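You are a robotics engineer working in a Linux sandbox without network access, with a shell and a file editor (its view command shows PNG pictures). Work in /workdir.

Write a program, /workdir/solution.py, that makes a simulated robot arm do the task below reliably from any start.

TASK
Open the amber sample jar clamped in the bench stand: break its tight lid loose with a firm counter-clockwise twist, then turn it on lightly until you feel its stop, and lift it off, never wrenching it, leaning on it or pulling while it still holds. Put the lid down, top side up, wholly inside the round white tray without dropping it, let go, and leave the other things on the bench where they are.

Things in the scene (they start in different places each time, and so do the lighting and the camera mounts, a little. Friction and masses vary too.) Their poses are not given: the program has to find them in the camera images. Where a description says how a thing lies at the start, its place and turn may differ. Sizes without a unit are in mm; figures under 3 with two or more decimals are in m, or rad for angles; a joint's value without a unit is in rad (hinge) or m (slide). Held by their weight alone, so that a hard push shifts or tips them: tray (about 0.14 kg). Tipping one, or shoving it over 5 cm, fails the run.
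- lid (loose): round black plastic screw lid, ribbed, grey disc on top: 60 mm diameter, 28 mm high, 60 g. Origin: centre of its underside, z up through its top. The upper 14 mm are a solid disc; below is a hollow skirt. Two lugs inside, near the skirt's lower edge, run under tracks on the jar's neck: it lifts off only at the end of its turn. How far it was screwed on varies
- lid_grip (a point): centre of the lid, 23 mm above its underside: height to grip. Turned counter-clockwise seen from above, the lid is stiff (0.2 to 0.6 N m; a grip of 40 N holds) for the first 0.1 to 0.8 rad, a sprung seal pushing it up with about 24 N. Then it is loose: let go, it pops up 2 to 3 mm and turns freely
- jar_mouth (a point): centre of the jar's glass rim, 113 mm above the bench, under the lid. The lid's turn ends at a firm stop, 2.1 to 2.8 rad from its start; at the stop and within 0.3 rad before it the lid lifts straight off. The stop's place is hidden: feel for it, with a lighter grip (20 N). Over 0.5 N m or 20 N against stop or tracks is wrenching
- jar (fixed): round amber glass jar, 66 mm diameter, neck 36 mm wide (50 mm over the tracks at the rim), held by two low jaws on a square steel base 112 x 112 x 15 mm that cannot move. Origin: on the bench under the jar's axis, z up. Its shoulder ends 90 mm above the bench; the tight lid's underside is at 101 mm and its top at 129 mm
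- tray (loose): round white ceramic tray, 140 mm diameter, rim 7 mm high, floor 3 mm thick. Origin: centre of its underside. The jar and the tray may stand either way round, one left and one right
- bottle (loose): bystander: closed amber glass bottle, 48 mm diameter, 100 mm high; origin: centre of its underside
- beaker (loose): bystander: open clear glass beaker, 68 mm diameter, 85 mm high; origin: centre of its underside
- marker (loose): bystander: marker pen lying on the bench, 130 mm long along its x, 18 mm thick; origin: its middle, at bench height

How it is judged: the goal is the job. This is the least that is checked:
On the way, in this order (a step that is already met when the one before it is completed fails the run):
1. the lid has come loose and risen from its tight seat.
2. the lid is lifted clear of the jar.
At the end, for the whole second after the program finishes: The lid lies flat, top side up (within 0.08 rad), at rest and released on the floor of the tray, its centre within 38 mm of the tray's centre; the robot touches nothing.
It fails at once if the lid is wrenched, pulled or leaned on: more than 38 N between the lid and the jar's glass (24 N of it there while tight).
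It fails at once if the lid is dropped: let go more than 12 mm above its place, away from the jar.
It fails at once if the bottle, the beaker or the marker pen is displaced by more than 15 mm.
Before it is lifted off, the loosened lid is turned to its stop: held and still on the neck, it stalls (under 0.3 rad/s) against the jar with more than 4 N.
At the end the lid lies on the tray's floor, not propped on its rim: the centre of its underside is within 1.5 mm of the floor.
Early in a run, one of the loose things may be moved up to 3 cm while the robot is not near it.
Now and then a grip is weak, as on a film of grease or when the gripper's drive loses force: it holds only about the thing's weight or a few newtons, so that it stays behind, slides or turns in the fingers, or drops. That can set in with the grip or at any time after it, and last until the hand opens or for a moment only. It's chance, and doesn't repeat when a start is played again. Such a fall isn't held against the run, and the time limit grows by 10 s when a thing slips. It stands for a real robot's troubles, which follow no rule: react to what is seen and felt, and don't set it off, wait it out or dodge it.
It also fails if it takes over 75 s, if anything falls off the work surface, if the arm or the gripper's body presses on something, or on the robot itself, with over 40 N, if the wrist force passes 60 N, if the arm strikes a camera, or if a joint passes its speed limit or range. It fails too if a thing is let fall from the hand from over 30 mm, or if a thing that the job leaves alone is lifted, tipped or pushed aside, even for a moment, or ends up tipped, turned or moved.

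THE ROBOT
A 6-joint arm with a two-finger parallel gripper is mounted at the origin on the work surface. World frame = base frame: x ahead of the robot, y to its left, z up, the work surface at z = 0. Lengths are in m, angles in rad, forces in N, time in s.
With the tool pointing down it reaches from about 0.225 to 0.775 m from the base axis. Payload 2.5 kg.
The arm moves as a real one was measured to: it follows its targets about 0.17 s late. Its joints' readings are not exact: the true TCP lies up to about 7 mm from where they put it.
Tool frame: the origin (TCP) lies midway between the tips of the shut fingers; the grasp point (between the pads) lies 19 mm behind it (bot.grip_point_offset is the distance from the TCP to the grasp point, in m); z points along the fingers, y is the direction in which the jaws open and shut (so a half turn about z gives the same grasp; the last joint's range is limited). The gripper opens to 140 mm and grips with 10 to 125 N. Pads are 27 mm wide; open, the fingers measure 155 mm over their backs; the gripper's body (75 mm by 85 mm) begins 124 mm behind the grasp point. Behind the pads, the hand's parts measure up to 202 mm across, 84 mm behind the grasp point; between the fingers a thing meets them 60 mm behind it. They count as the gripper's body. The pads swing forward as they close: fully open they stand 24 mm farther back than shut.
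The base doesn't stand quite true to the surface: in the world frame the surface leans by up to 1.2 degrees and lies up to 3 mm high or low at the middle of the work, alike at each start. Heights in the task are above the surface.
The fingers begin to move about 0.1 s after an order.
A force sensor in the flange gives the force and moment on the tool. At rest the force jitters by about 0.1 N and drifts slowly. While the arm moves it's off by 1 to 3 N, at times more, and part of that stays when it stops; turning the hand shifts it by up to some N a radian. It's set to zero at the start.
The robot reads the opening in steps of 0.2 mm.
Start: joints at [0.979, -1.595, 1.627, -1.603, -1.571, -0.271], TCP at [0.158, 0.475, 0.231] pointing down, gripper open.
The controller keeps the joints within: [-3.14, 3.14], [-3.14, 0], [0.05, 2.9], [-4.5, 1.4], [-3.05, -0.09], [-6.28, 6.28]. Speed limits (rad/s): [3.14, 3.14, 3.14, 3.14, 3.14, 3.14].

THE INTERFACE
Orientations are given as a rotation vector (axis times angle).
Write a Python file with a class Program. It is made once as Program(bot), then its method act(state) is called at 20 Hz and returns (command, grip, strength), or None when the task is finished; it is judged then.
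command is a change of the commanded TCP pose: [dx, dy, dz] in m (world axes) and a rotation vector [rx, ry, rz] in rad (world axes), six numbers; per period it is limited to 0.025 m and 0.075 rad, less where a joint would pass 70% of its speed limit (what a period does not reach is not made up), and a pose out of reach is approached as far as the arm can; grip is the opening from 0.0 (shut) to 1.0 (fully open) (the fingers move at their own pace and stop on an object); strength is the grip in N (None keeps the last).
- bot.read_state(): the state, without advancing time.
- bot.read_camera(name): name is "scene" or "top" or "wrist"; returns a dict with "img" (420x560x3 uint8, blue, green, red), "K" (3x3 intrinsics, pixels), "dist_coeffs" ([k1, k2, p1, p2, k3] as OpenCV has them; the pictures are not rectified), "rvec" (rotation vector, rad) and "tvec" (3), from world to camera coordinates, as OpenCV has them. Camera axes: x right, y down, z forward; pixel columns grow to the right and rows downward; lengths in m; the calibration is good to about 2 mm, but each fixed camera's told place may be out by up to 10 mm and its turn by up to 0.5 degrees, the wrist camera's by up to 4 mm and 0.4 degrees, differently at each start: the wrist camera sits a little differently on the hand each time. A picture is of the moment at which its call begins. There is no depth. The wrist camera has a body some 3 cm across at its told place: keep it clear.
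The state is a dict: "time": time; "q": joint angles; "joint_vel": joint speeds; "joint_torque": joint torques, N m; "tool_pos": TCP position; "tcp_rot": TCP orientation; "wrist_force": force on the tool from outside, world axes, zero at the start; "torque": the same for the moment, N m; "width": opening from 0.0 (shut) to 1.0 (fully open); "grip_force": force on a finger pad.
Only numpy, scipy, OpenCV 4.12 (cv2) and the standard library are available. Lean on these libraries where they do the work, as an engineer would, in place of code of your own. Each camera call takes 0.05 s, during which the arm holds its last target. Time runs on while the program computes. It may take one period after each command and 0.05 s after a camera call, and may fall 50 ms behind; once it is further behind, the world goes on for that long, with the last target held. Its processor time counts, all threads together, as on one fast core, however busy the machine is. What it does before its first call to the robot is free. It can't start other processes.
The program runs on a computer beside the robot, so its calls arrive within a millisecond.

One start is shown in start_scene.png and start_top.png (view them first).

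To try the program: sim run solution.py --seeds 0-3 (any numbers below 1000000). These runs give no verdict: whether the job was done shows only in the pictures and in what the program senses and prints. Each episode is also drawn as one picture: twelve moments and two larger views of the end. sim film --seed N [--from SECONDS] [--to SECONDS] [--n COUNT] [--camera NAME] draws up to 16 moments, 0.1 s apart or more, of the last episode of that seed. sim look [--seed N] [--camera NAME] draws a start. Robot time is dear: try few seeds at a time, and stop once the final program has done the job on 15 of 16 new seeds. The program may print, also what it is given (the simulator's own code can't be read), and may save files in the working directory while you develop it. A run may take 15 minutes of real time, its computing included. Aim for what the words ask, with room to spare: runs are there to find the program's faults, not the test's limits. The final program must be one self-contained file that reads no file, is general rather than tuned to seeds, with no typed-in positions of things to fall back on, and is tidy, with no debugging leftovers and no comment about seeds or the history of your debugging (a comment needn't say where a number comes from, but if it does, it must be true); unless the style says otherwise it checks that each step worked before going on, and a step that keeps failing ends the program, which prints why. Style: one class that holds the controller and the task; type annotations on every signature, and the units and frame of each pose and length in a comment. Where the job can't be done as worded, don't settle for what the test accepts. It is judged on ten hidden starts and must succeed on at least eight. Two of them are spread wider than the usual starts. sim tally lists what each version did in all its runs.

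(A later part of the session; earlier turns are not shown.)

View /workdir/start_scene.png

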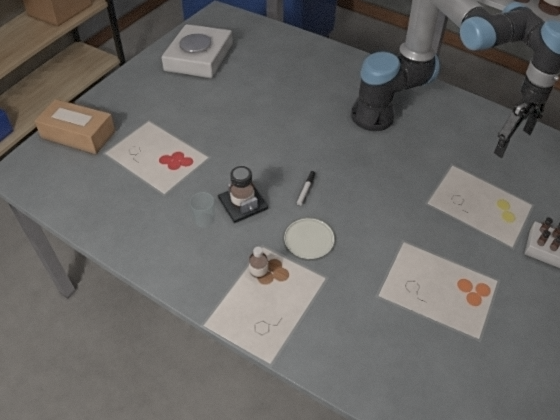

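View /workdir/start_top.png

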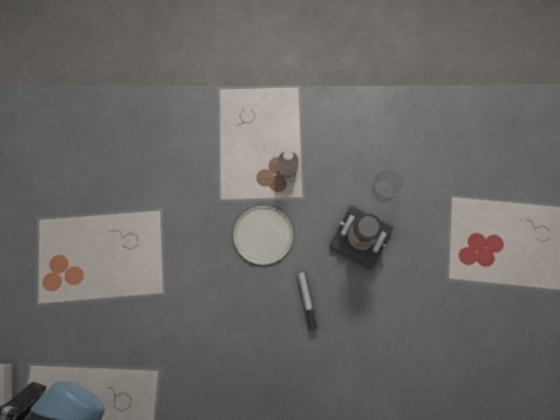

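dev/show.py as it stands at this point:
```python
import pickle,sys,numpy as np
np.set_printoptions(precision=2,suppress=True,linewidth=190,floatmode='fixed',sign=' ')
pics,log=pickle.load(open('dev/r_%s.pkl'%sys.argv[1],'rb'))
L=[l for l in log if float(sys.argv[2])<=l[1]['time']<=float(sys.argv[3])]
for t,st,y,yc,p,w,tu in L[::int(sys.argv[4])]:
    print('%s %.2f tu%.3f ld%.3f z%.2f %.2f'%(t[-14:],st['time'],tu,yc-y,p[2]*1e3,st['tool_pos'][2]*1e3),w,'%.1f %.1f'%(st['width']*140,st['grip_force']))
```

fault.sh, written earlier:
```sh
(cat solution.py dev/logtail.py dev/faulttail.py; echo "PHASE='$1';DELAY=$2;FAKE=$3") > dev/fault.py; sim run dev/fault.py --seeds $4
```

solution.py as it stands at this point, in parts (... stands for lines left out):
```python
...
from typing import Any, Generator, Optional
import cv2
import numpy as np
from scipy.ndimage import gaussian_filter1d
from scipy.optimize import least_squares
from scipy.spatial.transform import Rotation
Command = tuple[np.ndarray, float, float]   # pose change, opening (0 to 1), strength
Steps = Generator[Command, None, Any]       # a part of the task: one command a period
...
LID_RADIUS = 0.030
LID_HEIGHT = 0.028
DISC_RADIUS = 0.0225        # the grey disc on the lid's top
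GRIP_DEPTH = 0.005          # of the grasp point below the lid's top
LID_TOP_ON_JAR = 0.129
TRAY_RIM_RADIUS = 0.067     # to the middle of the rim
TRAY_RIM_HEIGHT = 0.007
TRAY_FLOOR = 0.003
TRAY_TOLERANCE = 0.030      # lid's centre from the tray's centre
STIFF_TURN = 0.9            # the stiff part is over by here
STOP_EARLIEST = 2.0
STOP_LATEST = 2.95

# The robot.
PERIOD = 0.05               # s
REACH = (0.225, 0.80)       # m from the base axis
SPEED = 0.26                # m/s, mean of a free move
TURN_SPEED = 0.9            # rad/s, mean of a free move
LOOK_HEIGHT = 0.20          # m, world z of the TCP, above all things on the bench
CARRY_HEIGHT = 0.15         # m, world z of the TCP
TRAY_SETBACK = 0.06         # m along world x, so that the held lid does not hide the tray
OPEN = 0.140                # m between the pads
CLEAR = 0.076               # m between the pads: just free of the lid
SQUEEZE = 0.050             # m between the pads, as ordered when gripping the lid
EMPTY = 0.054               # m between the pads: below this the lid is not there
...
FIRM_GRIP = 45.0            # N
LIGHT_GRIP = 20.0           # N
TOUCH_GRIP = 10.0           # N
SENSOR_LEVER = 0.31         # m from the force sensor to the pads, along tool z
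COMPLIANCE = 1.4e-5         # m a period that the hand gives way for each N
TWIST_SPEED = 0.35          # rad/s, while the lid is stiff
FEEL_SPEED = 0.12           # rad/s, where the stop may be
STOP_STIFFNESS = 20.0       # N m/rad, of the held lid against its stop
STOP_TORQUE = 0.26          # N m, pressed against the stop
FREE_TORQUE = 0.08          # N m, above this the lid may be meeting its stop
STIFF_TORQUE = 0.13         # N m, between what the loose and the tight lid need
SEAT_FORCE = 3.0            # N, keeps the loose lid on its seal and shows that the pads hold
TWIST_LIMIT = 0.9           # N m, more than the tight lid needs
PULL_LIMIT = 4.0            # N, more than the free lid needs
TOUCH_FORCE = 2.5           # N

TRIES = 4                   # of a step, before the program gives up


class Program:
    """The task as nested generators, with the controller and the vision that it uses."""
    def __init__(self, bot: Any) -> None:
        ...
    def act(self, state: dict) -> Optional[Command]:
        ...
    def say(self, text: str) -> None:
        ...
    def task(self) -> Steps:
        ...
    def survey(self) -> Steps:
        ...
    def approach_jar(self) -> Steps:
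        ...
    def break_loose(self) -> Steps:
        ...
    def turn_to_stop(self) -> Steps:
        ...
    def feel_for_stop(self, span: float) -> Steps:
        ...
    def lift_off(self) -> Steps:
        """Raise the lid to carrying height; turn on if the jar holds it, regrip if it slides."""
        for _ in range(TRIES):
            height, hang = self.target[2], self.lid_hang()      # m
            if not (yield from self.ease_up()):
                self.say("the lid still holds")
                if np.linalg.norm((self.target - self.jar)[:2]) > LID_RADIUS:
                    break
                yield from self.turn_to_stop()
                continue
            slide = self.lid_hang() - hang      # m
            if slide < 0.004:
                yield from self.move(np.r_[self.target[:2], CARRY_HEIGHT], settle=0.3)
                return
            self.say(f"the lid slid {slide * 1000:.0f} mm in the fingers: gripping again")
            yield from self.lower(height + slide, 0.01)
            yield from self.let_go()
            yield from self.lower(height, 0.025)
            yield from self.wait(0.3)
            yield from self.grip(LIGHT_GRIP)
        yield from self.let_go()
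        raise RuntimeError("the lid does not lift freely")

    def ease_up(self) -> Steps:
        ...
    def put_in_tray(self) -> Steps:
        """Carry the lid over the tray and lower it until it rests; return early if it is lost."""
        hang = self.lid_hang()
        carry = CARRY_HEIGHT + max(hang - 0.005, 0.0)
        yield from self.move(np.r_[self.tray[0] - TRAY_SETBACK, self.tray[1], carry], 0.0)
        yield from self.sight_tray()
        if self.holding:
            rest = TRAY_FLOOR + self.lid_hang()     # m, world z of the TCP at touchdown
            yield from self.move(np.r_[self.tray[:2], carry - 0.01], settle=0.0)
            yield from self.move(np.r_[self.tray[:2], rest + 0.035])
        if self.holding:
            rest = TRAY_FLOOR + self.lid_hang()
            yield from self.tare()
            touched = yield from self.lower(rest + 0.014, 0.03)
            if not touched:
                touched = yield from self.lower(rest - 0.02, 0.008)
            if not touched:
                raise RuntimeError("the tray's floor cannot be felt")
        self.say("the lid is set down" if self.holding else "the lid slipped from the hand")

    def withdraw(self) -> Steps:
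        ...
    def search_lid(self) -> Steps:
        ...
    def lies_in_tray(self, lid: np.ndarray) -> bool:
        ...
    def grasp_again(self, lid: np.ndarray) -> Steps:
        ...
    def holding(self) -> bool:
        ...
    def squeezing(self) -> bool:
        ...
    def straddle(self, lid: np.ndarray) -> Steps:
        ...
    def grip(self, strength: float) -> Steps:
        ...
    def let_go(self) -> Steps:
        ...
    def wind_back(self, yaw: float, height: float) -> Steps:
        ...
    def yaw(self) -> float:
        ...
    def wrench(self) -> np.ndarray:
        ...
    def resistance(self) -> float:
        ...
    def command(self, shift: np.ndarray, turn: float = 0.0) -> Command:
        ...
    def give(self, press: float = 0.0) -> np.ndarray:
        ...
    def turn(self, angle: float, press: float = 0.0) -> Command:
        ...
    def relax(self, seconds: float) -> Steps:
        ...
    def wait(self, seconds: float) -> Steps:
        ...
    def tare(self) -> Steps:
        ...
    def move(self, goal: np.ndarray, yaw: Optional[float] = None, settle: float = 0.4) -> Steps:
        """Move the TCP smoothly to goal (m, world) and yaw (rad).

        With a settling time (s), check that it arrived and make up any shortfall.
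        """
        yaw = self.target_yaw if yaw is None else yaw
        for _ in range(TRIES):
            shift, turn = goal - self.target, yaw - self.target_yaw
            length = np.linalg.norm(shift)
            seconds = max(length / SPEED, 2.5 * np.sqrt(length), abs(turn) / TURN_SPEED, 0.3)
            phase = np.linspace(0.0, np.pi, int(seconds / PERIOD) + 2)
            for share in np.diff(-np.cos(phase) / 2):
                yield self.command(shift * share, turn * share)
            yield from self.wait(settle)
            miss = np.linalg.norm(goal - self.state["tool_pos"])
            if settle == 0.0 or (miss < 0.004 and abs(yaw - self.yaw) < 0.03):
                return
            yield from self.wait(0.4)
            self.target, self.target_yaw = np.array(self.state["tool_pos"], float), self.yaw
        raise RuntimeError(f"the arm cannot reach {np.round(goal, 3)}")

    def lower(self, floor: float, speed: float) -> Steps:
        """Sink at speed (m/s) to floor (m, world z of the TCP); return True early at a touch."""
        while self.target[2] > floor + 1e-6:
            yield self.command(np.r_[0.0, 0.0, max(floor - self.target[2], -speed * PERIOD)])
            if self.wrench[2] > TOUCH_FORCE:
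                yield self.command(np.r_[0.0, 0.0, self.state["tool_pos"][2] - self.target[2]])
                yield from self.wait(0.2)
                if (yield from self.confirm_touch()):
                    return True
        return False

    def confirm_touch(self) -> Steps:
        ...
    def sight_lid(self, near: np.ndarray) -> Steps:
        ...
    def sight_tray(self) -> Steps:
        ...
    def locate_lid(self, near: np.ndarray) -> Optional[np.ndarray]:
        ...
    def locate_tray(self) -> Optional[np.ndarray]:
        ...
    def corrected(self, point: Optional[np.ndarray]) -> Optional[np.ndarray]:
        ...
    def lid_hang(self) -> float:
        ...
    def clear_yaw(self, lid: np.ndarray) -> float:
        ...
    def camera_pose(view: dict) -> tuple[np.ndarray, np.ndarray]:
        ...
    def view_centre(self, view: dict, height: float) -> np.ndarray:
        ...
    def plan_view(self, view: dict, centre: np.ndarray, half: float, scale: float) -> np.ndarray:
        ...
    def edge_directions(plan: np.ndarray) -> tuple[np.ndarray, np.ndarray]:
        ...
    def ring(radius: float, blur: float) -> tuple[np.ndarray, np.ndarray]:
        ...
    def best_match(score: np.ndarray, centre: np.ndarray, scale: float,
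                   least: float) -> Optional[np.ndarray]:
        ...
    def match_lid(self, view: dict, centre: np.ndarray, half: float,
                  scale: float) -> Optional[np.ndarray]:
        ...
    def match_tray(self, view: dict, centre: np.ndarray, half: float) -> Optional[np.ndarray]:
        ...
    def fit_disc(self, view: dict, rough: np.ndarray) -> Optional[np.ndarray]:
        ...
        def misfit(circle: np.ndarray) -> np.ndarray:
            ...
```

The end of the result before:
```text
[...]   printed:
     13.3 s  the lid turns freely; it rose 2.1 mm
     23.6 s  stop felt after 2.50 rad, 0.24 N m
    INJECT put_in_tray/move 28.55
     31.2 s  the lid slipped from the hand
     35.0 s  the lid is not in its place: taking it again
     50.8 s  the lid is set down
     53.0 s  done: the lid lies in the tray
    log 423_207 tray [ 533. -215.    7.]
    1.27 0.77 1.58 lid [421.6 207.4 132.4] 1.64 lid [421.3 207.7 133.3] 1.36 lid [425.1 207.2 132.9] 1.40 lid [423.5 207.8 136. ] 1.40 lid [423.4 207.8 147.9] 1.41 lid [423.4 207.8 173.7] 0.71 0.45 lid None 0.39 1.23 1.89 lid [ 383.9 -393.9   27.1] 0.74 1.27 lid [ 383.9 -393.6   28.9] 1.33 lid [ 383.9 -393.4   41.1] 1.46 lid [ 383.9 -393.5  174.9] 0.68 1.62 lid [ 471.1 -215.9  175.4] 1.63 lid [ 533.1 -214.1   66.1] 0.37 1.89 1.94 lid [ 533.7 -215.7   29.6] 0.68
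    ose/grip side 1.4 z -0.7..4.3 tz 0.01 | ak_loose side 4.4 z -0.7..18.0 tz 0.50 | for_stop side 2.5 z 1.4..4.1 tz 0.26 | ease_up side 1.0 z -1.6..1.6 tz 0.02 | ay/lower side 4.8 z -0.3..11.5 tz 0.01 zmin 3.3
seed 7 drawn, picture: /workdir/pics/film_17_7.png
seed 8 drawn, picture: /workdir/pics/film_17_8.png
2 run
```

```bash
cd /workdir; python3 dev/show.py 593_297 10.2 11.3 4; echo; python3 dev/show.py 593_297 22 25 5; echo; python3 dev/show.py 484_151 10.2 11.2 4; echo; python3 dev/show.py 508_-207 16.4 17.2 2; sim film --seed 8 --from 28.4 --to 31.4 --n 12 --camera scene
```

View /workdir/pics/film_17_8.png

```text
ose/grip/relax 10.20 tu0.000 ld0.000 z105.92 105.93 [ 0.08  0.30 -0.06 -0.00 -0.00 -0.00] 75.9 0.0
ose/grip/relax 10.40 tu0.000 ld-0.000 z105.92 106.01 [-0.13  1.03  1.06  0.13  0.09 -0.02] 59.3 12.7
ose/grip/relax 10.60 tu0.000 ld-0.000 z105.92 105.99 [ 0.25  0.42 -0.49  0.18 -0.00  0.00] 59.5 7.3
ose/grip/relax 10.80 tu0.000 ld-0.000 z105.92 105.95 [ 0.17  0.36  0.18  0.16 -0.01  0.00] 59.8 1.3
ose/grip/relax 11.00 tu0.000 ld-0.000 z105.92 105.95 [ 0.29  0.25 -0.15  0.10 -0.00 -0.00] 59.8 1.3
ip/let_go/wait 11.20 tu0.000 ld-0.000 z105.92 105.93 [ 0.02  0.36 -0.27  0.09  0.01 -0.00] 59.8 1.3

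/feel_for_stop 22.00 tu1.270 ld0.123 z108.02 108.35 [ 0.76 -0.13  2.57 -0.00 -0.14 -0.05] 58.8 20.3
/feel_for_stop 22.25 tu1.420 ld0.124 z107.99 108.33 [ 0.25 -0.01  2.65 -0.10 -0.01 -0.04] 58.8 20.3
/feel_for_stop 22.50 tu1.570 ld0.124 z107.97 108.33 [ 0.28 -0.84  2.84 -0.21 -0.05 -0.04] 58.8 20.3
/feel_for_stop 22.75 tu1.720 ld0.124 z107.97 108.35 [-0.44 -1.04  3.28 -0.27 -0.09 -0.04] 58.8 20.3
/feel_for_stop 23.00 tu1.870 ld0.124 z107.96 108.35 [ 1.05 -0.66  2.32 -0.13 -0.44 -0.04] 58.8 20.3
/feel_for_stop 23.25 tu1.968 ld0.077 z107.95 108.36 [ 0.42 -0.61  3.26 -0.06 -0.28 -0.04] 58.8 20.3
/feel_for_stop 23.50 tu2.000 ld0.030 z107.96 108.35 [ 0.21 -0.97  3.34 -0.25 -0.19 -0.03] 58.8 20.3
/feel_for_stop 23.75 tu2.030 ld0.025 z107.96 108.36 [ 0.26 -1.31  3.11 -0.26 -0.19 -0.04] 58.8 20.3
/feel_for_stop 24.00 tu2.060 ld0.025 z107.98 108.38 [ 0.30 -1.32  3.29 -0.24 -0.20 -0.03] 58.8 20.3
/feel_for_stop 24.25 tu2.090 ld0.025 z107.98 108.37 [ 0.64 -1.52  2.97 -0.24 -0.22 -0.03] 58.8 20.3
/feel_for_stop 24.50 tu2.120 ld0.025 z107.98 108.38 [ 0.61 -1.02  2.77 -0.25 -0.22 -0.03] 58.8 20.3
/feel_for_stop 24.75 tu2.150 ld0.025 z107.90 108.18 [ 0.59 -0.52 -0.11 -0.02 -0.10 -0.01] 59.2 15.4
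ck/let_go/wait 25.00 tu2.150 ld0.003 z107.90 107.93 [-0.53 -0.18  0.41 -0.00  0.00 -0.02] 75.8 0.0

ose/grip/relax 10.20 tu0.000 ld-0.000 z109.68 109.66 [-0.04 -0.08  0.12 -0.00 -0.01 -0.01] 75.9 0.0
ose/grip/relax 10.40 tu0.000 ld-0.000 z109.68 109.73 [-0.78 -0.29  1.58 -0.08  0.19  0.01] 59.2 12.5
ose/grip/relax 10.60 tu0.000 ld-0.000 z109.68 109.69 [-0.03 -0.12  0.16 -0.05 -0.04 -0.00] 59.8 2.2
ose/grip/relax 10.80 tu0.000 ld-0.000 z109.68 109.68 [-0.32 -0.14  0.13 -0.05 -0.05  0.00] 59.8 1.5
ose/grip/relax 11.00 tu0.000 ld-0.000 z109.68 109.67 [-0.11 -0.42  0.35 -0.05 -0.02  0.02] 59.8 1.5
ip/let_go/wait 11.20 tu0.000 ld-0.000 z109.68 109.68 [ 0.12 -0.33  0.07 -0.05 -0.03  0.01] 59.8 1.5

top/grip/relax 16.40 tu0.770 ld0.000 z109.27 109.40 [-0.47 -0.02  1.21 -0.01  0.00  0.01] 59.2 12.5
top/grip/relax 16.50 tu0.770 ld0.000 z109.29 109.46 [-0.71  0.29  2.24  0.06  0.14  0.00] 58.8 20.3
top/grip/relax 16.60 tu0.770 ld-0.000 z109.30 109.46 [-0.41  0.36  1.98  0.05  0.09 -0.01] 58.8 20.3
/feel_for_stop 16.70 tu0.770 ld0.000 z109.29 109.46 [-0.19  0.10  1.62  0.01  0.05 -0.00] 58.8 20.3
/feel_for_stop 16.80 tu0.770 ld0.000 z109.25 109.46 [-0.40  0.37  1.82  0.00  0.04  0.00] 58.8 20.3
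/feel_for_stop 16.90 tu0.800 ld0.030 z109.23 109.46 [-0.17  0.21  2.10  0.02  0.06  0.00] 58.8 20.3
/feel_for_stop 17.00 tu0.860 ld0.084 z109.21 109.46 [-0.20 -0.23  2.47  0.02  0.06 -0.04] 58.8 20.3
ck/let_go/wait 17.10 tu0.890 ld0.080 z109.19 109.34 [ 0.36  0.38 -0.09  0.06 -0.09 -0.01] 59.5 7.3
ck/let_go/wait 17.20 tu0.890 ld0.035 z109.19 109.24 [ 0.05  0.35  0.54  0.03  0.03 -0.01] 59.7 4.4
picture: /workdir/pics/part_0_8.png
```

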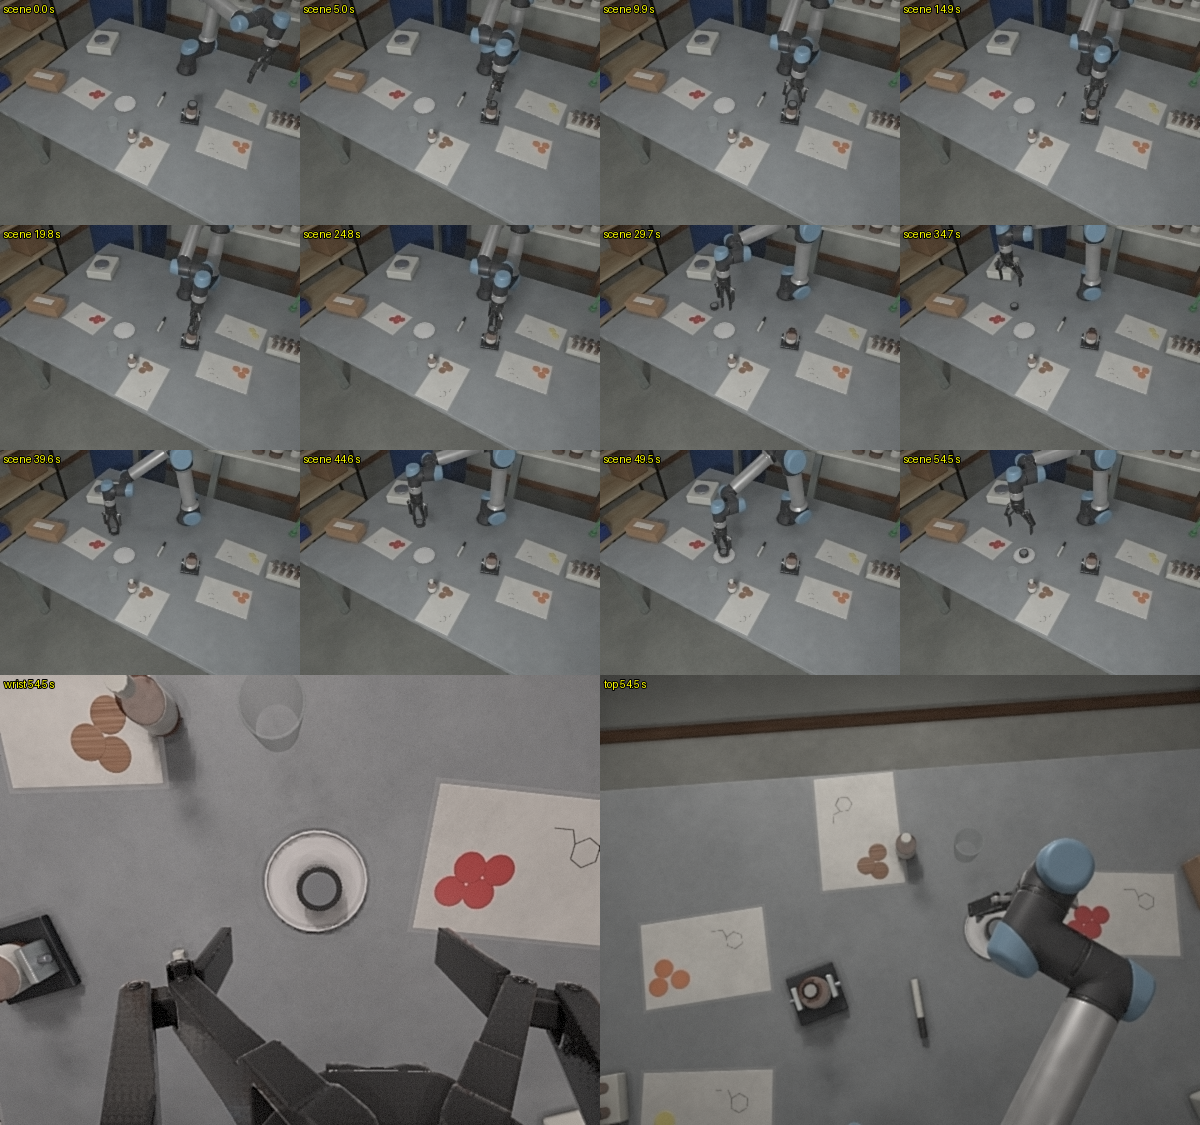

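View /workdir/pics/part_0_8.png

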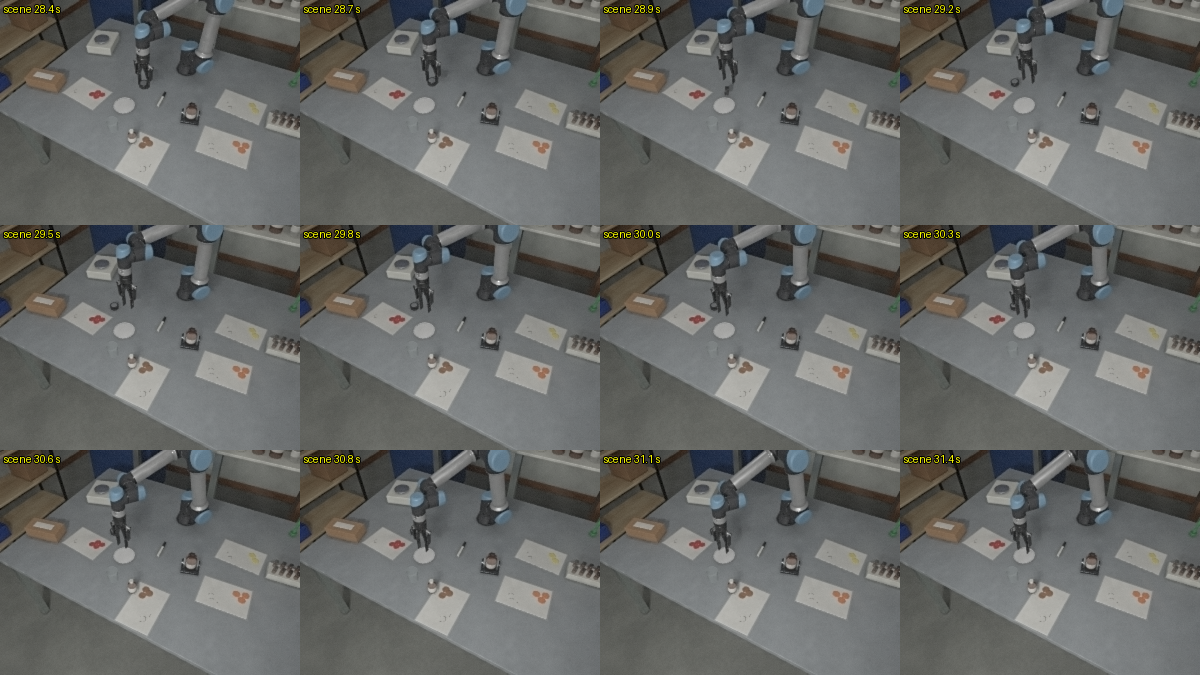

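```bash
cd /workdir; cp dev/edh.py dev/ed3.py; cat >> dev/ed3.py <<'E'
rep('TURN_SPEED = 0.9 ','CARRY_SPEED = 0.16          # m/s, mean of a move with the lid\nTURN_SPEED = 0.9 ')
rep('''        yaw = self.target_yaw if yaw is None else yaw
''','''        yaw = self.target_yaw if yaw is None else yaw
        speed = CARRY_SPEED if self.holding else SPEED
''')
rep('length / SPEED','length / speed')
rep('TWIST_LIMIT = 0.9 ','TWIST_LIMIT = 1.0 ')
rep('''        """Sink at speed (m/s) to floor (m, world z of the TCP); return True early at a touch."""
        while self.target[2] > floor + 1e-6:
''','''        """Sink at speed (m/s) to floor (m, world z of the TCP); return True early at a touch.

        Fingers that have closed on nothing stay where they are: the lid is below them.
        """
        while self.target[2] > floor + 1e-6 and self.state["width"] * OPEN > EMPTY:
''')
rep('rest + 0.014, 0.03)','rest + 0.012, 0.025)')
rep('rest - 0.02, 0.008)','rest - 0.02, 0.006)')
rep('''            if not touched:
                raise''','''            if not touched and self.holding:
                raise''')
rep('''                if np.linalg.norm((self.target - self.jar)[:2]) > LID_RADIUS:
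                    break
                yield from self.turn_to_stop()
''','''                if np.linalg.norm((self.target - self.jar)[:2]) < LID_RADIUS:
                    yield from self.turn_to_stop()
''')
rep('''            if slide < 0.004:
''','''            weak = self.holding and not self.squeezing
            if slide < 0.004 and not weak:
''')
rep('''f"the lid slid {slide * 1000:.0f} mm in the fingers: gripping again"''','''f"weak hold, the lid slid {slide * 1000:.0f} mm: gripping again"''')
rep('''        hang = self.lid_hang()
        carry = CARRY_HEIGHT + max(hang - 0.005, 0.0)
''','''        carry = CARRY_HEIGHT + max(self.lid_hang() - 0.005, 0.0)    # m, world z of the TCP
''')
open('solution.py','w').write(s)
E
python3 dev/ed3.py; sh dev/fault.sh put_in_tray/lower 0.0 0 9-9; sh dev/fault.sh lift_off/move 0.3 0 23-23;  sh dev/fault.sh put_in_tray/move 1.0 0 29-29
```

```text
seed 9: ran (34.65 s, 0.05 s of it while the program computed)
  peaks (forces smoothed over 0.04 s; joint_speed as a share of its limit): {'wrist_N': 31.42, 'joint_speed': 0.44}
  printed:
     13.9 s  the lid turns freely; it rose 2.1 mm
     22.4 s  stop felt after 2.30 rad, 0.25 N m
    INJECT put_in_tray/lower 30.15
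     31.1 s  the lid slipped from the hand
     33.2 s  done: the lid lies in the tray
    log 511_-116 tray [640. 101.   7.]
    1.24 0.68 1.60 lid [ 511.3 -119.5  129.1] 1.60 lid [ 510.7 -119.1  129.5] 1.38 lid [ 511.5 -113.8  128.6] 1.47 lid [ 510.9 -116.2  132. ] 1.50 lid [ 510.6 -116.   143.5] 1.54 lid [ 510.8 -116.1  173.8] 0.64 1.59 lid [565.9  93.8 174.2] 1.58 lid [640.2 100.5  65.9] 0.44 1.89 1.88 lid [650.6  92.5  28.6] 0.61
    ose/grip side 2.2 z -0.2..4.6 tz 0.04 | ak_loose side 4.0 z -0.2..17.1 tz 0.49 | for_stop side 2.3 z 1.6..3.8 tz 0.26 | ease_up side 0.4 z -1.2..2.0 tz 0.01 | ay/lower side 13.8 z -0.1..32.2 tz 0.36 zmin 30.8
seed 9 drawn, picture: /workdir/pics/film_18_9.png
1 run
seed 23: ran (59.41 s, 0.06 s of it while the program computed)
  peaks (forces smoothed over 0.04 s; joint_speed as a share of its limit): {'wrist_N': 15.67, 'joint_speed': 0.44}
  printed:
     13.8 s  the lid turns freely; it rose 2.0 mm
     25.2 s  stop felt after 2.52 rad, 0.27 N m
    INJECT lift_off/move 28.2583
     32.1 s  the lid slipped from the hand
     39.1 s  the lid is not in its place: taking it again
     55.8 s  the lid is set down
     58.0 s  done: the lid lies in the tray
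    log 623_313 tray [ 630. -175.    7.]
    1.52 0.75 1.61 lid [621.2 312.  134.1] 1.71 lid [621.1 312.2 135.2] 1.50 lid [625.6 315.2 133.7] 1.19 lid [623.3 313.6 137.4] 1.23 lid [623.2 313.5 149.1] 0.67 lid None 0.65 0.40 0.76 0.36 lid None 1.37 1.69 lid [623.5 313.9 136.5] 0.14 1.35 lid [623.2 314.1 137.8] 1.34 lid [623.1 314.  149.6] 1.36 lid [623.1 314.  174.5] 0.62 1.65 lid [ 569.8 -171.4  175.4] 1.65 lid [ 630.  -171.9   66. ] 0.27 1.90 1.93 lid [ 630.5 -173.1   31.1] 0.61
    ose/grip side 0.7 z -0.6..2.5 tz 0.01 | ak_loose side 4.1 z -0.6..14.4 tz 0.45 | for_stop side 2.5 z 1.4..3.8 tz 0.27 | ease_up side 0.9 z -1.8..2.1 tz 0.02 | ay/lower side 2.6 z -0.8..7.9 tz 0.04 zmin 7.5
seed 23 drawn, picture: /workdir/pics/film_19_23.png
1 run
seed 29: ran (56.4 s)
  peaks (forces smoothed over 0.04 s; joint_speed as a share of its limit): {'wrist_N': 17.92, 'joint_speed': 0.44}
  printed:
     13.8 s  the lid turns freely; it rose 2.1 mm
     26.3 s  stop felt after 2.63 rad, 0.27 N m
    INJECT put_in_tray/move 30.85
     33.1 s  the lid slipped from the hand
     36.8 s  the lid is not in its place: taking it again
     52.8 s  the lid is set down
     55.0 s  done: the lid lies in the tray
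    log 460_207 tray [ 373. -209.    7.]
    1.46 0.70 1.58 lid [458.  206.1 132.2] 1.65 lid [457.5 206.1 133.2] 1.45 lid [463.1 208.4 133.5] 1.20 lid [460.  207.4 135.5] 1.23 lid [460.  207.3 147.5] 1.28 lid [460.  207.4 173.1] 0.68 0.24 1.27 1.62 lid [428.6  63.9  37.7] 0.63 0.83 lid None 0.85 lid None 0.98 lid None 0.67 1.17 lid None 1.20 lid None 0.34 1.90 1.93 lid [ 368.6 -206.7   31.4] 0.60
    ose/grip side 1.9 z -0.2..4.9 tz 0.06 | ak_loose side 4.7 z -0.2..17.9 tz 0.52 | for_stop side 2.5 z 1.6..4.3 tz 0.26 | ease_up side 1.0 z -1.4..2.5 tz 0.02 | ay/lower side 2.2 z -0.4..4.8 tz 0.03 zmin 13.9
seed 29 drawn, picture: /workdir/pics/film_20_29.png
1 run
```

```bash
cd /workdir; python3 -c "
import pickle,cv2,numpy as np
p,l=pickle.load(open('dev/r_460_207.pkl','rb'))
im=[p[0][1]['img']]+[p[i][1]['img'] for i in (9,10,11,-4,-1)]
cv2.imwrite('m.png',np.vstack([np.hstack(im[:3]),np.hstack(im[3:])]))"
```

View /workdir/m.png

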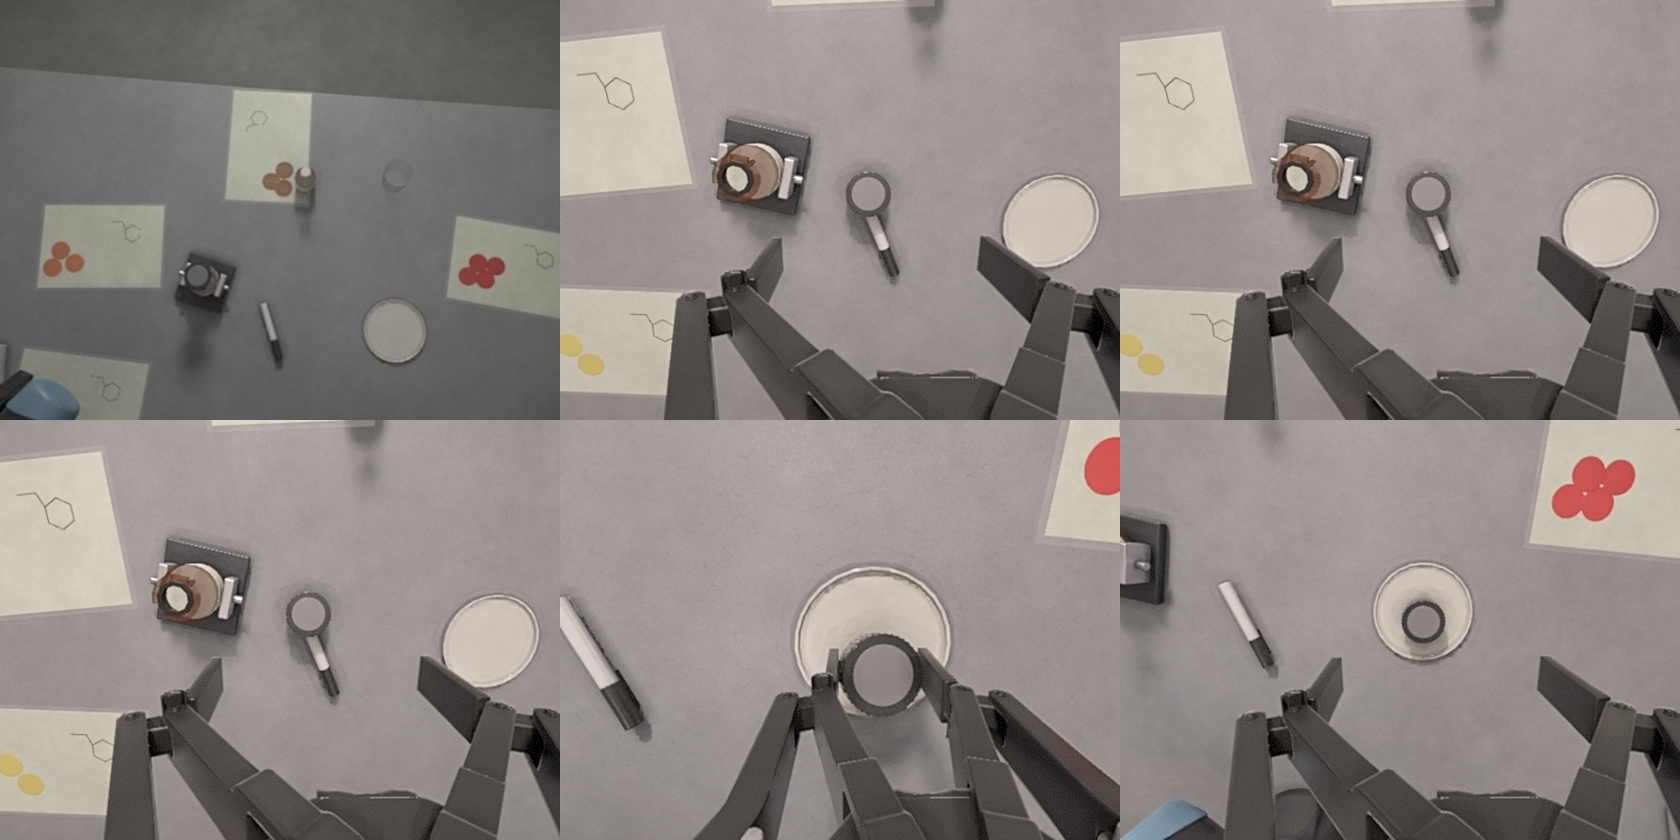

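```bash
cd /workdir; cp dev/edh.py dev/ed4.py; cat >> dev/ed4.py <<'E'
rep('''self.state["width"] * OPEN > EMPTY:
''','''self.state["width"] * OPEN > EMPTY:
            if self.holding and not self.squeezing:
                speed = min(speed, TOUCH_SPEED)
''')
rep('rest - 0.02, 0.006)','rest - 0.02, TOUCH_SPEED)')
rep('TOUCH_FORCE = 2.5 ','TOUCH_SPEED = 0.006         # m/s, where a touch is expected\nTOUCH_FORCE = 2.5 ')
open('solution.py','w').write(s)
E
grep -q TOUCH_SPEED solution.py || python3 dev/ed4.py; sim run solution.py --seeds 1000-1007
```

```text
seed 1000: ran (43.0 s)
  peaks (forces smoothed over 0.04 s; joint_speed as a share of its limit): {'wrist_N': 16.57, 'joint_speed': 0.44}
  printed:
     15.6 s  the lid turns freely; it rose 2.1 mm
     26.2 s  stop felt after 2.58 rad, 0.25 N m
     39.4 s  the lid is set down
     41.5 s  done: the lid lies in the tray
seed 1001: ran (43.5 s, 0.05 s of it while the program computed)
  peaks (forces smoothed over 0.04 s; joint_speed as a share of its limit): {'wrist_N': 17.52, 'joint_speed': 0.44}
  printed:
     11.3 s  the grip did not take: gripping again
     16.0 s  the lid turns freely; it rose 2.1 mm
     27.4 s  stop felt after 2.62 rad, 0.25 N m
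     39.8 s  the lid is set down
     42.0 s  done: the lid lies in the tray
seed 1002: ran (42.45 s)
  peaks (forces smoothed over 0.04 s; joint_speed as a share of its limit): {'wrist_N': 17.1, 'joint_speed': 0.44}
  printed:
     15.8 s  the lid turns freely; it rose 2.1 mm
     27.3 s  stop felt after 2.72 rad, 0.26 N m
     38.8 s  the lid is set down
     41.0 s  done: the lid lies in the tray
seed 1003: ran (40.9 s, 0.05 s of it while the program computed)
  peaks (forces smoothed over 0.04 s; joint_speed as a share of its limit): {'wrist_N': 17.65, 'joint_speed': 0.44}
  printed:
     14.0 s  the lid turns freely; it rose 2.1 mm
     25.5 s  stop felt after 2.67 rad, 0.25 N m
     37.2 s  the lid is set down
     39.5 s  done: the lid lies in the tray
seed 1004: ran (35.8 s)
  peaks (forces smoothed over 0.04 s; joint_speed as a share of its limit): {'wrist_N': 17.98, 'joint_speed': 0.44}
  printed:
     12.4 s  the lid turns freely; it rose 2.1 mm
     20.4 s  stop felt after 2.21 rad, 0.26 N m
     32.1 s  the lid is set down
     34.4 s  done: the lid lies in the tray
seed 1005: ran (36.4 s)
  peaks (forces smoothed over 0.04 s; joint_speed as a share of its limit): {'wrist_N': 16.5, 'joint_speed': 0.44}
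  printed:
     12.9 s  the lid turns freely; it rose 2.1 mm
     20.4 s  stop felt after 2.21 rad, 0.25 N m
     32.8 s  the lid is set down
     35.0 s  done: the lid lies in the tray
seed 1006: ran (43.5 s)
  peaks (forces smoothed over 0.04 s; joint_speed as a share of its limit): {'wrist_N': 17.28, 'joint_speed': 0.44}
  printed:
     15.6 s  the lid turns freely; it rose 2.0 mm
     27.2 s  stop felt after 2.72 rad, 0.26 N m
     39.9 s  the lid is set down
     42.0 s  done: the lid lies in the tray
seed 1007: ran (47.2 s, 0.05 s of it while the program computed)
  peaks (forces smoothed over 0.04 s; joint_speed as a share of its limit): {'wrist_N': 17.54, 'joint_speed': 0.44}
  printed:
     12.4 s  the grip did not take: gripping again
     15.2 s  the lid did not rise: gripping again
     17.7 s  the grip did not take: gripping again
     21.4 s  the lid turns freely; it rose 2.1 mm
     30.4 s  stop felt after 2.36 rad, 0.25 N m
     43.5 s  the lid is set down
     45.8 s  done: the lid lies in the tray
seed 1000 drawn, picture: /workdir/pics/film_28_1000.png
seed 1001 drawn, picture: /workdir/pics/film_28_1001.png
seed 1002 drawn, picture: /workdir/pics/film_28_1002.png
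seed 1003 drawn, picture: /workdir/pics/film_28_1003.png
seed 1004 drawn, picture: /workdir/pics/film_28_1004.png
seed 1005 drawn, picture: /workdir/pics/film_28_1005.png
seed 1006 drawn, picture: /workdir/pics/film_28_1006.png
seed 1007 drawn, picture: /workdir/pics/film_28_1007.png
8 run
```

```bash
cd /workdir; sim run solution.py --seeds 1008-1015 | grep -v drawn; python3 -c "
import cv2,glob,os,numpy as np
im=[cv2.resize(cv2.imread(max(glob.glob(f'pics/film_*_{s}.png'),key=os.path.getmtime))[675:],(640,240),interpolation=cv2.INTER_AREA) for s in range(1000,1016)]
im+=[im[0]*0]*2
cv2.imwrite('m.png',np.vstack([np.hstack(im[i:i+3]) for i in range(0,18,3)]))"; sim tally
```

View /workdir/m.png

```text
seed 1008: ran (38.51 s, 0.06 s of it while the program computed)
  peaks (forces smoothed over 0.04 s; joint_speed as a share of its limit): {'wrist_N': 15.64, 'joint_speed': 0.44}
  printed:
     14.5 s  the lid turns freely; it rose 1.6 mm
     23.2 s  stop felt after 2.25 rad, 0.26 N m
     34.9 s  the lid is set down
     37.1 s  done: the lid lies in the tray
seed 1009: ran (38.86 s, 0.06 s of it while the program computed)
  peaks (forces smoothed over 0.04 s; joint_speed as a share of its limit): {'wrist_N': 17.48, 'joint_speed': 0.44}
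  printed:
     13.9 s  the lid turns freely; it rose 2.1 mm
     23.8 s  stop felt after 2.38 rad, 0.26 N m
     35.2 s  the lid is set down
     37.4 s  done: the lid lies in the tray
seed 1010: ran (38.5 s, 0.05 s of it while the program computed)
  peaks (forces smoothed over 0.04 s; joint_speed as a share of its limit): {'wrist_N': 16.6, 'joint_speed': 0.44}
  printed:
     14.2 s  the lid turns freely; it rose 2.1 mm
     22.8 s  stop felt after 2.27 rad, 0.26 N m
     34.8 s  the lid is set down
     37.0 s  done: the lid lies in the tray
seed 1011: ran (38.31 s, 0.06 s of it while the program computed)
  peaks (forces smoothed over 0.04 s; joint_speed as a share of its limit): {'wrist_N': 17.74, 'joint_speed': 0.44}
  printed:
     14.3 s  the lid turns freely; it rose 2.1 mm
     22.7 s  stop felt after 2.27 rad, 0.26 N m
     34.7 s  the lid is set down
     36.9 s  done: the lid lies in the tray
seed 1012: ran (39.41 s, 0.06 s of it while the program computed)
  peaks (forces smoothed over 0.04 s; joint_speed as a share of its limit): {'wrist_N': 17.24, 'joint_speed': 0.44}
  printed:
     13.6 s  the lid turns freely; it rose 2.0 mm
     23.6 s  stop felt after 2.47 rad, 0.25 N m
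     35.8 s  the lid is set down
     38.0 s  done: the lid lies in the tray
seed 1013: ran (37.45 s)
  peaks (forces smoothed over 0.04 s; joint_speed as a share of its limit): {'wrist_N': 18.03, 'joint_speed': 0.44}
  printed:
     13.6 s  the lid turns freely; it rose 2.1 mm
     21.9 s  stop felt after 2.27 rad, 0.25 N m
     33.8 s  the lid is set down
     36.0 s  done: the lid lies in the tray
seed 1014: ran (43.25 s)
  peaks (forces smoothed over 0.04 s; joint_speed as a share of its limit): {'wrist_N': 17.09, 'joint_speed': 0.44}
  printed:
     15.5 s  the lid turns freely; it rose 2.1 mm
     26.7 s  stop felt after 2.63 rad, 0.25 N m
     39.6 s  the lid is set down
     41.8 s  done: the lid lies in the tray
seed 1015: ran (39.81 s, 0.06 s of it while the program computed)
  peaks (forces smoothed over 0.04 s; joint_speed as a share of its limit): {'wrist_N': 16.9, 'joint_speed': 0.44}
  printed:
     14.3 s  the lid turns freely; it rose 2.1 mm
     16.1 s  the grip did not take: gripping again
     24.7 s  stop felt after 2.36 rad, 0.24 N m
     36.2 s  the lid is set down
     38.4 s  done: the lid lies in the tray
8 run
versions 1-1: 2 runs
version 2, dev/probe2.py: 2 runs, on seeds 1-2; peak wrist force 2 N, highest fall 0 mm, largest shift of a thing to be left alone 0 mm
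version 3, dev/probe3.py: 1 runs, on seeds 1; peak wrist force 18 N, highest fall 0 mm, largest shift of a thing to be left alone 0 mm
version 4, dev/logged.py: 3 runs, on seeds 0-2; peak wrist force 18 N, highest fall 0 mm, largest shift of a thing to be left alone 0 mm
version 5, dev/logged.py: 4 runs, on seeds 0-3; peak wrist force 18 N, highest fall 0 mm, largest shift of a thing to be left alone 0 mm
version 6, dev/fault.py: 1 runs, on seeds 4; peak wrist force 17 N, highest fall 0 mm, largest shift of a thing to be left alone 0 mm
version 7, dev/fault.py: 1 runs, on seeds 5; peak wrist force 17 N, highest fall 0 mm, largest shift of a thing to be left alone 0 mm
version 8, dev/fault.py: 1 runs, on seeds 6; peak wrist force 18 N, highest fall 0 mm, largest shift of a thing to be left alone 0 mm
version 9, dev/fault.py: 2 runs, on seeds 7-8; peak wrist force 18 N, highest fall 107 mm, largest shift of a thing to be left alone 0 mm
version 10, dev/fault.py: 1 runs, on seeds 9; peak wrist force 31 N, highest fall 13 mm, largest shift of a thing to be left alone 0 mm
version 11, dev/fault.py: 1 runs, on seeds 23; peak wrist force 16 N, highest fall 18 mm, largest shift of a thing to be left alone 0 mm
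version 12, dev/fault.py: 1 runs, on seeds 29; peak wrist force 18 N, highest fall 104 mm, largest shift of a thing to be left alone 0 mm
version 13, solution.py as it stands: 16 runs, on seeds 1000-1015; peak wrist force 18 N, highest fall 0 mm, largest shift of a thing to be left alone 0 mm
```

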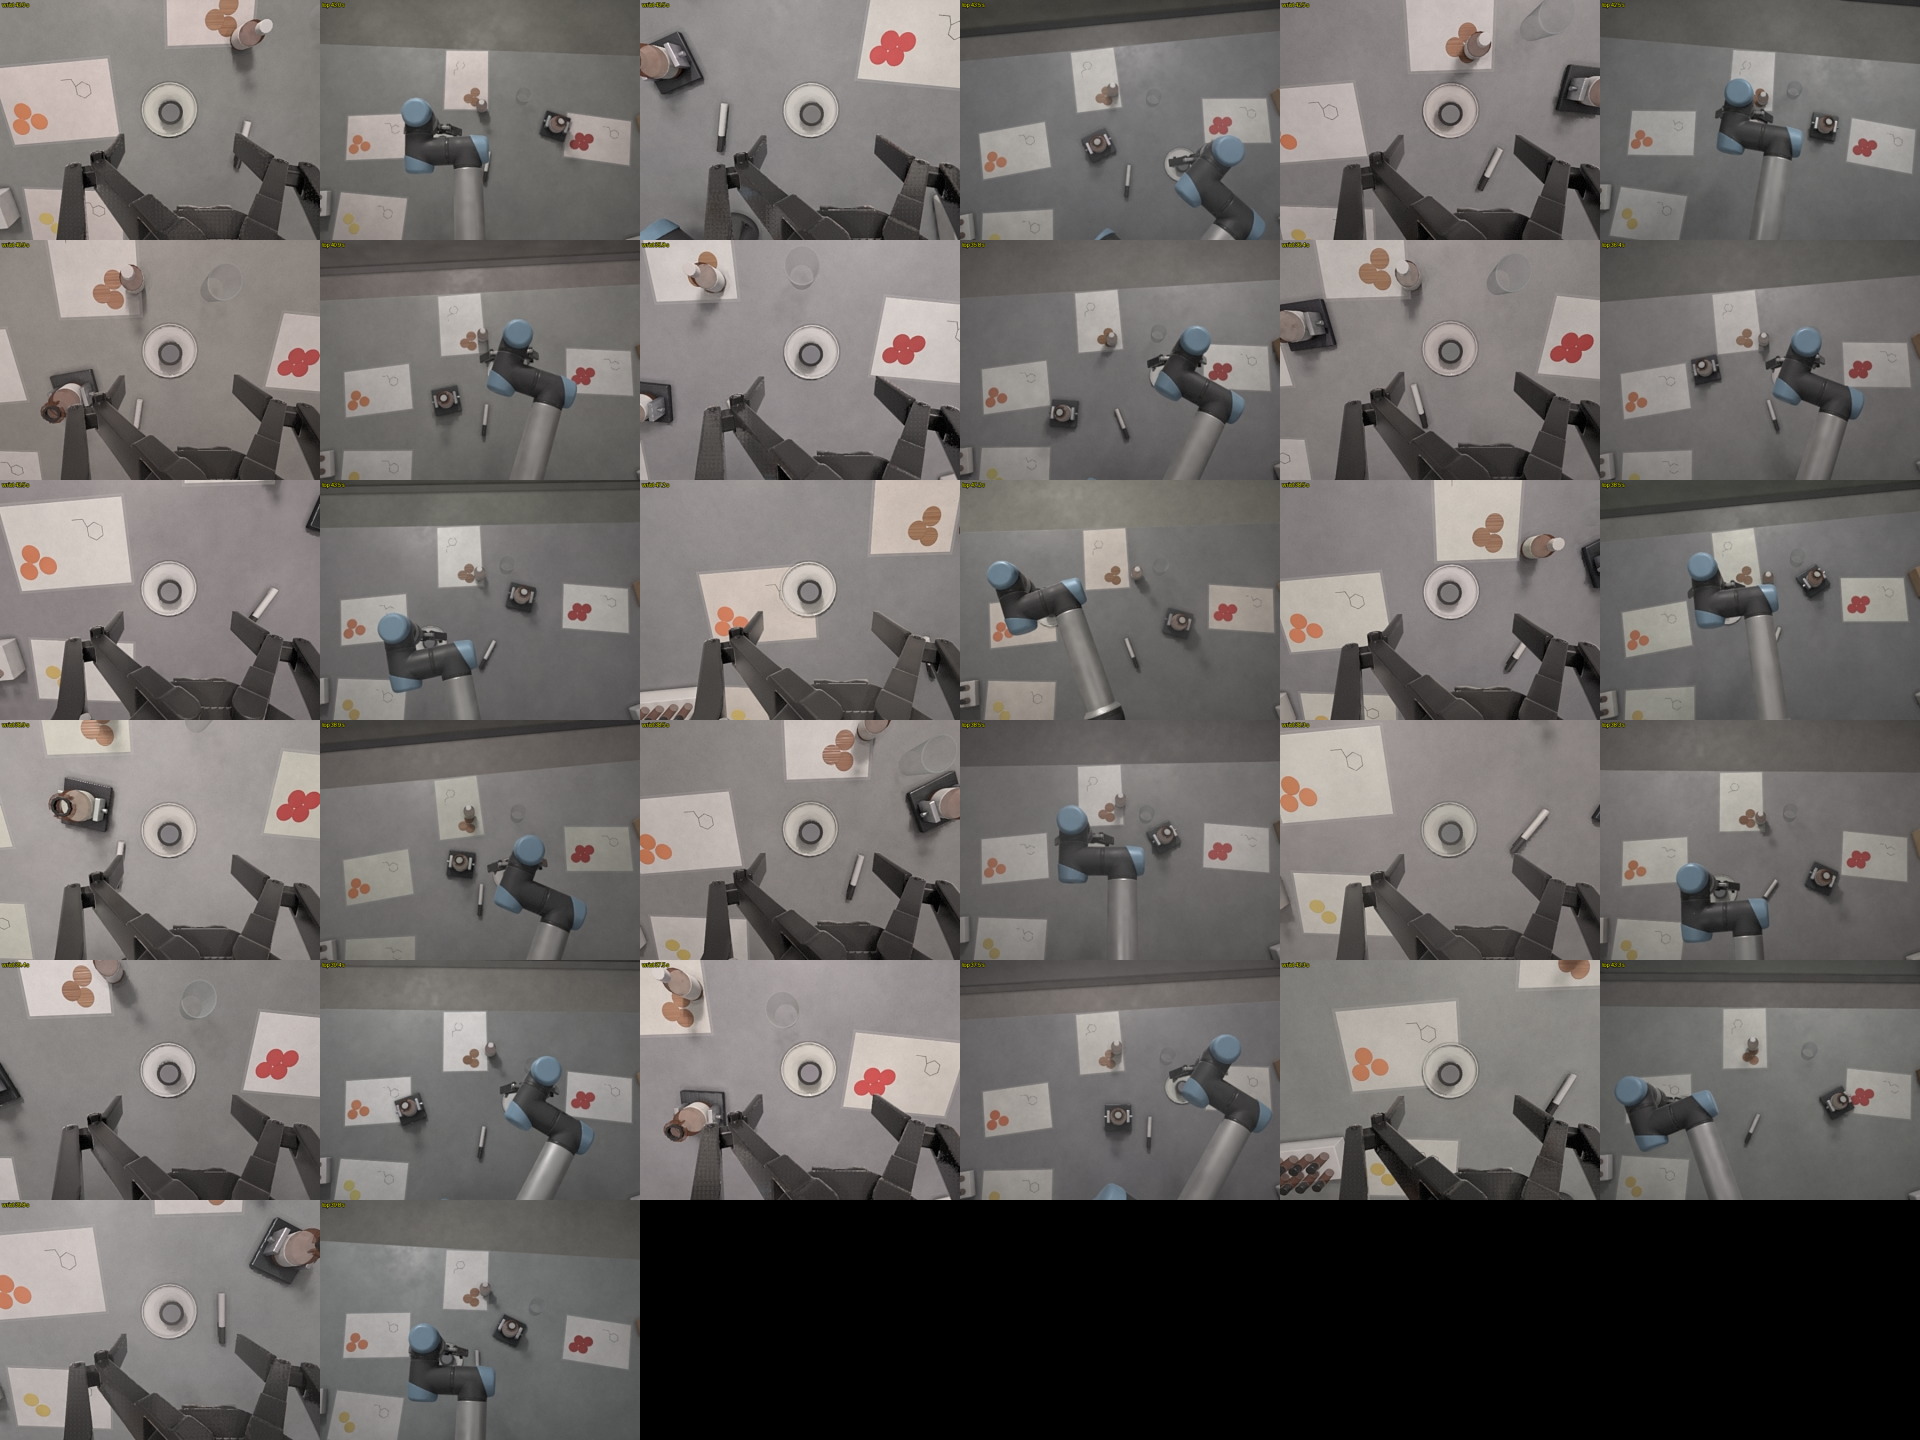

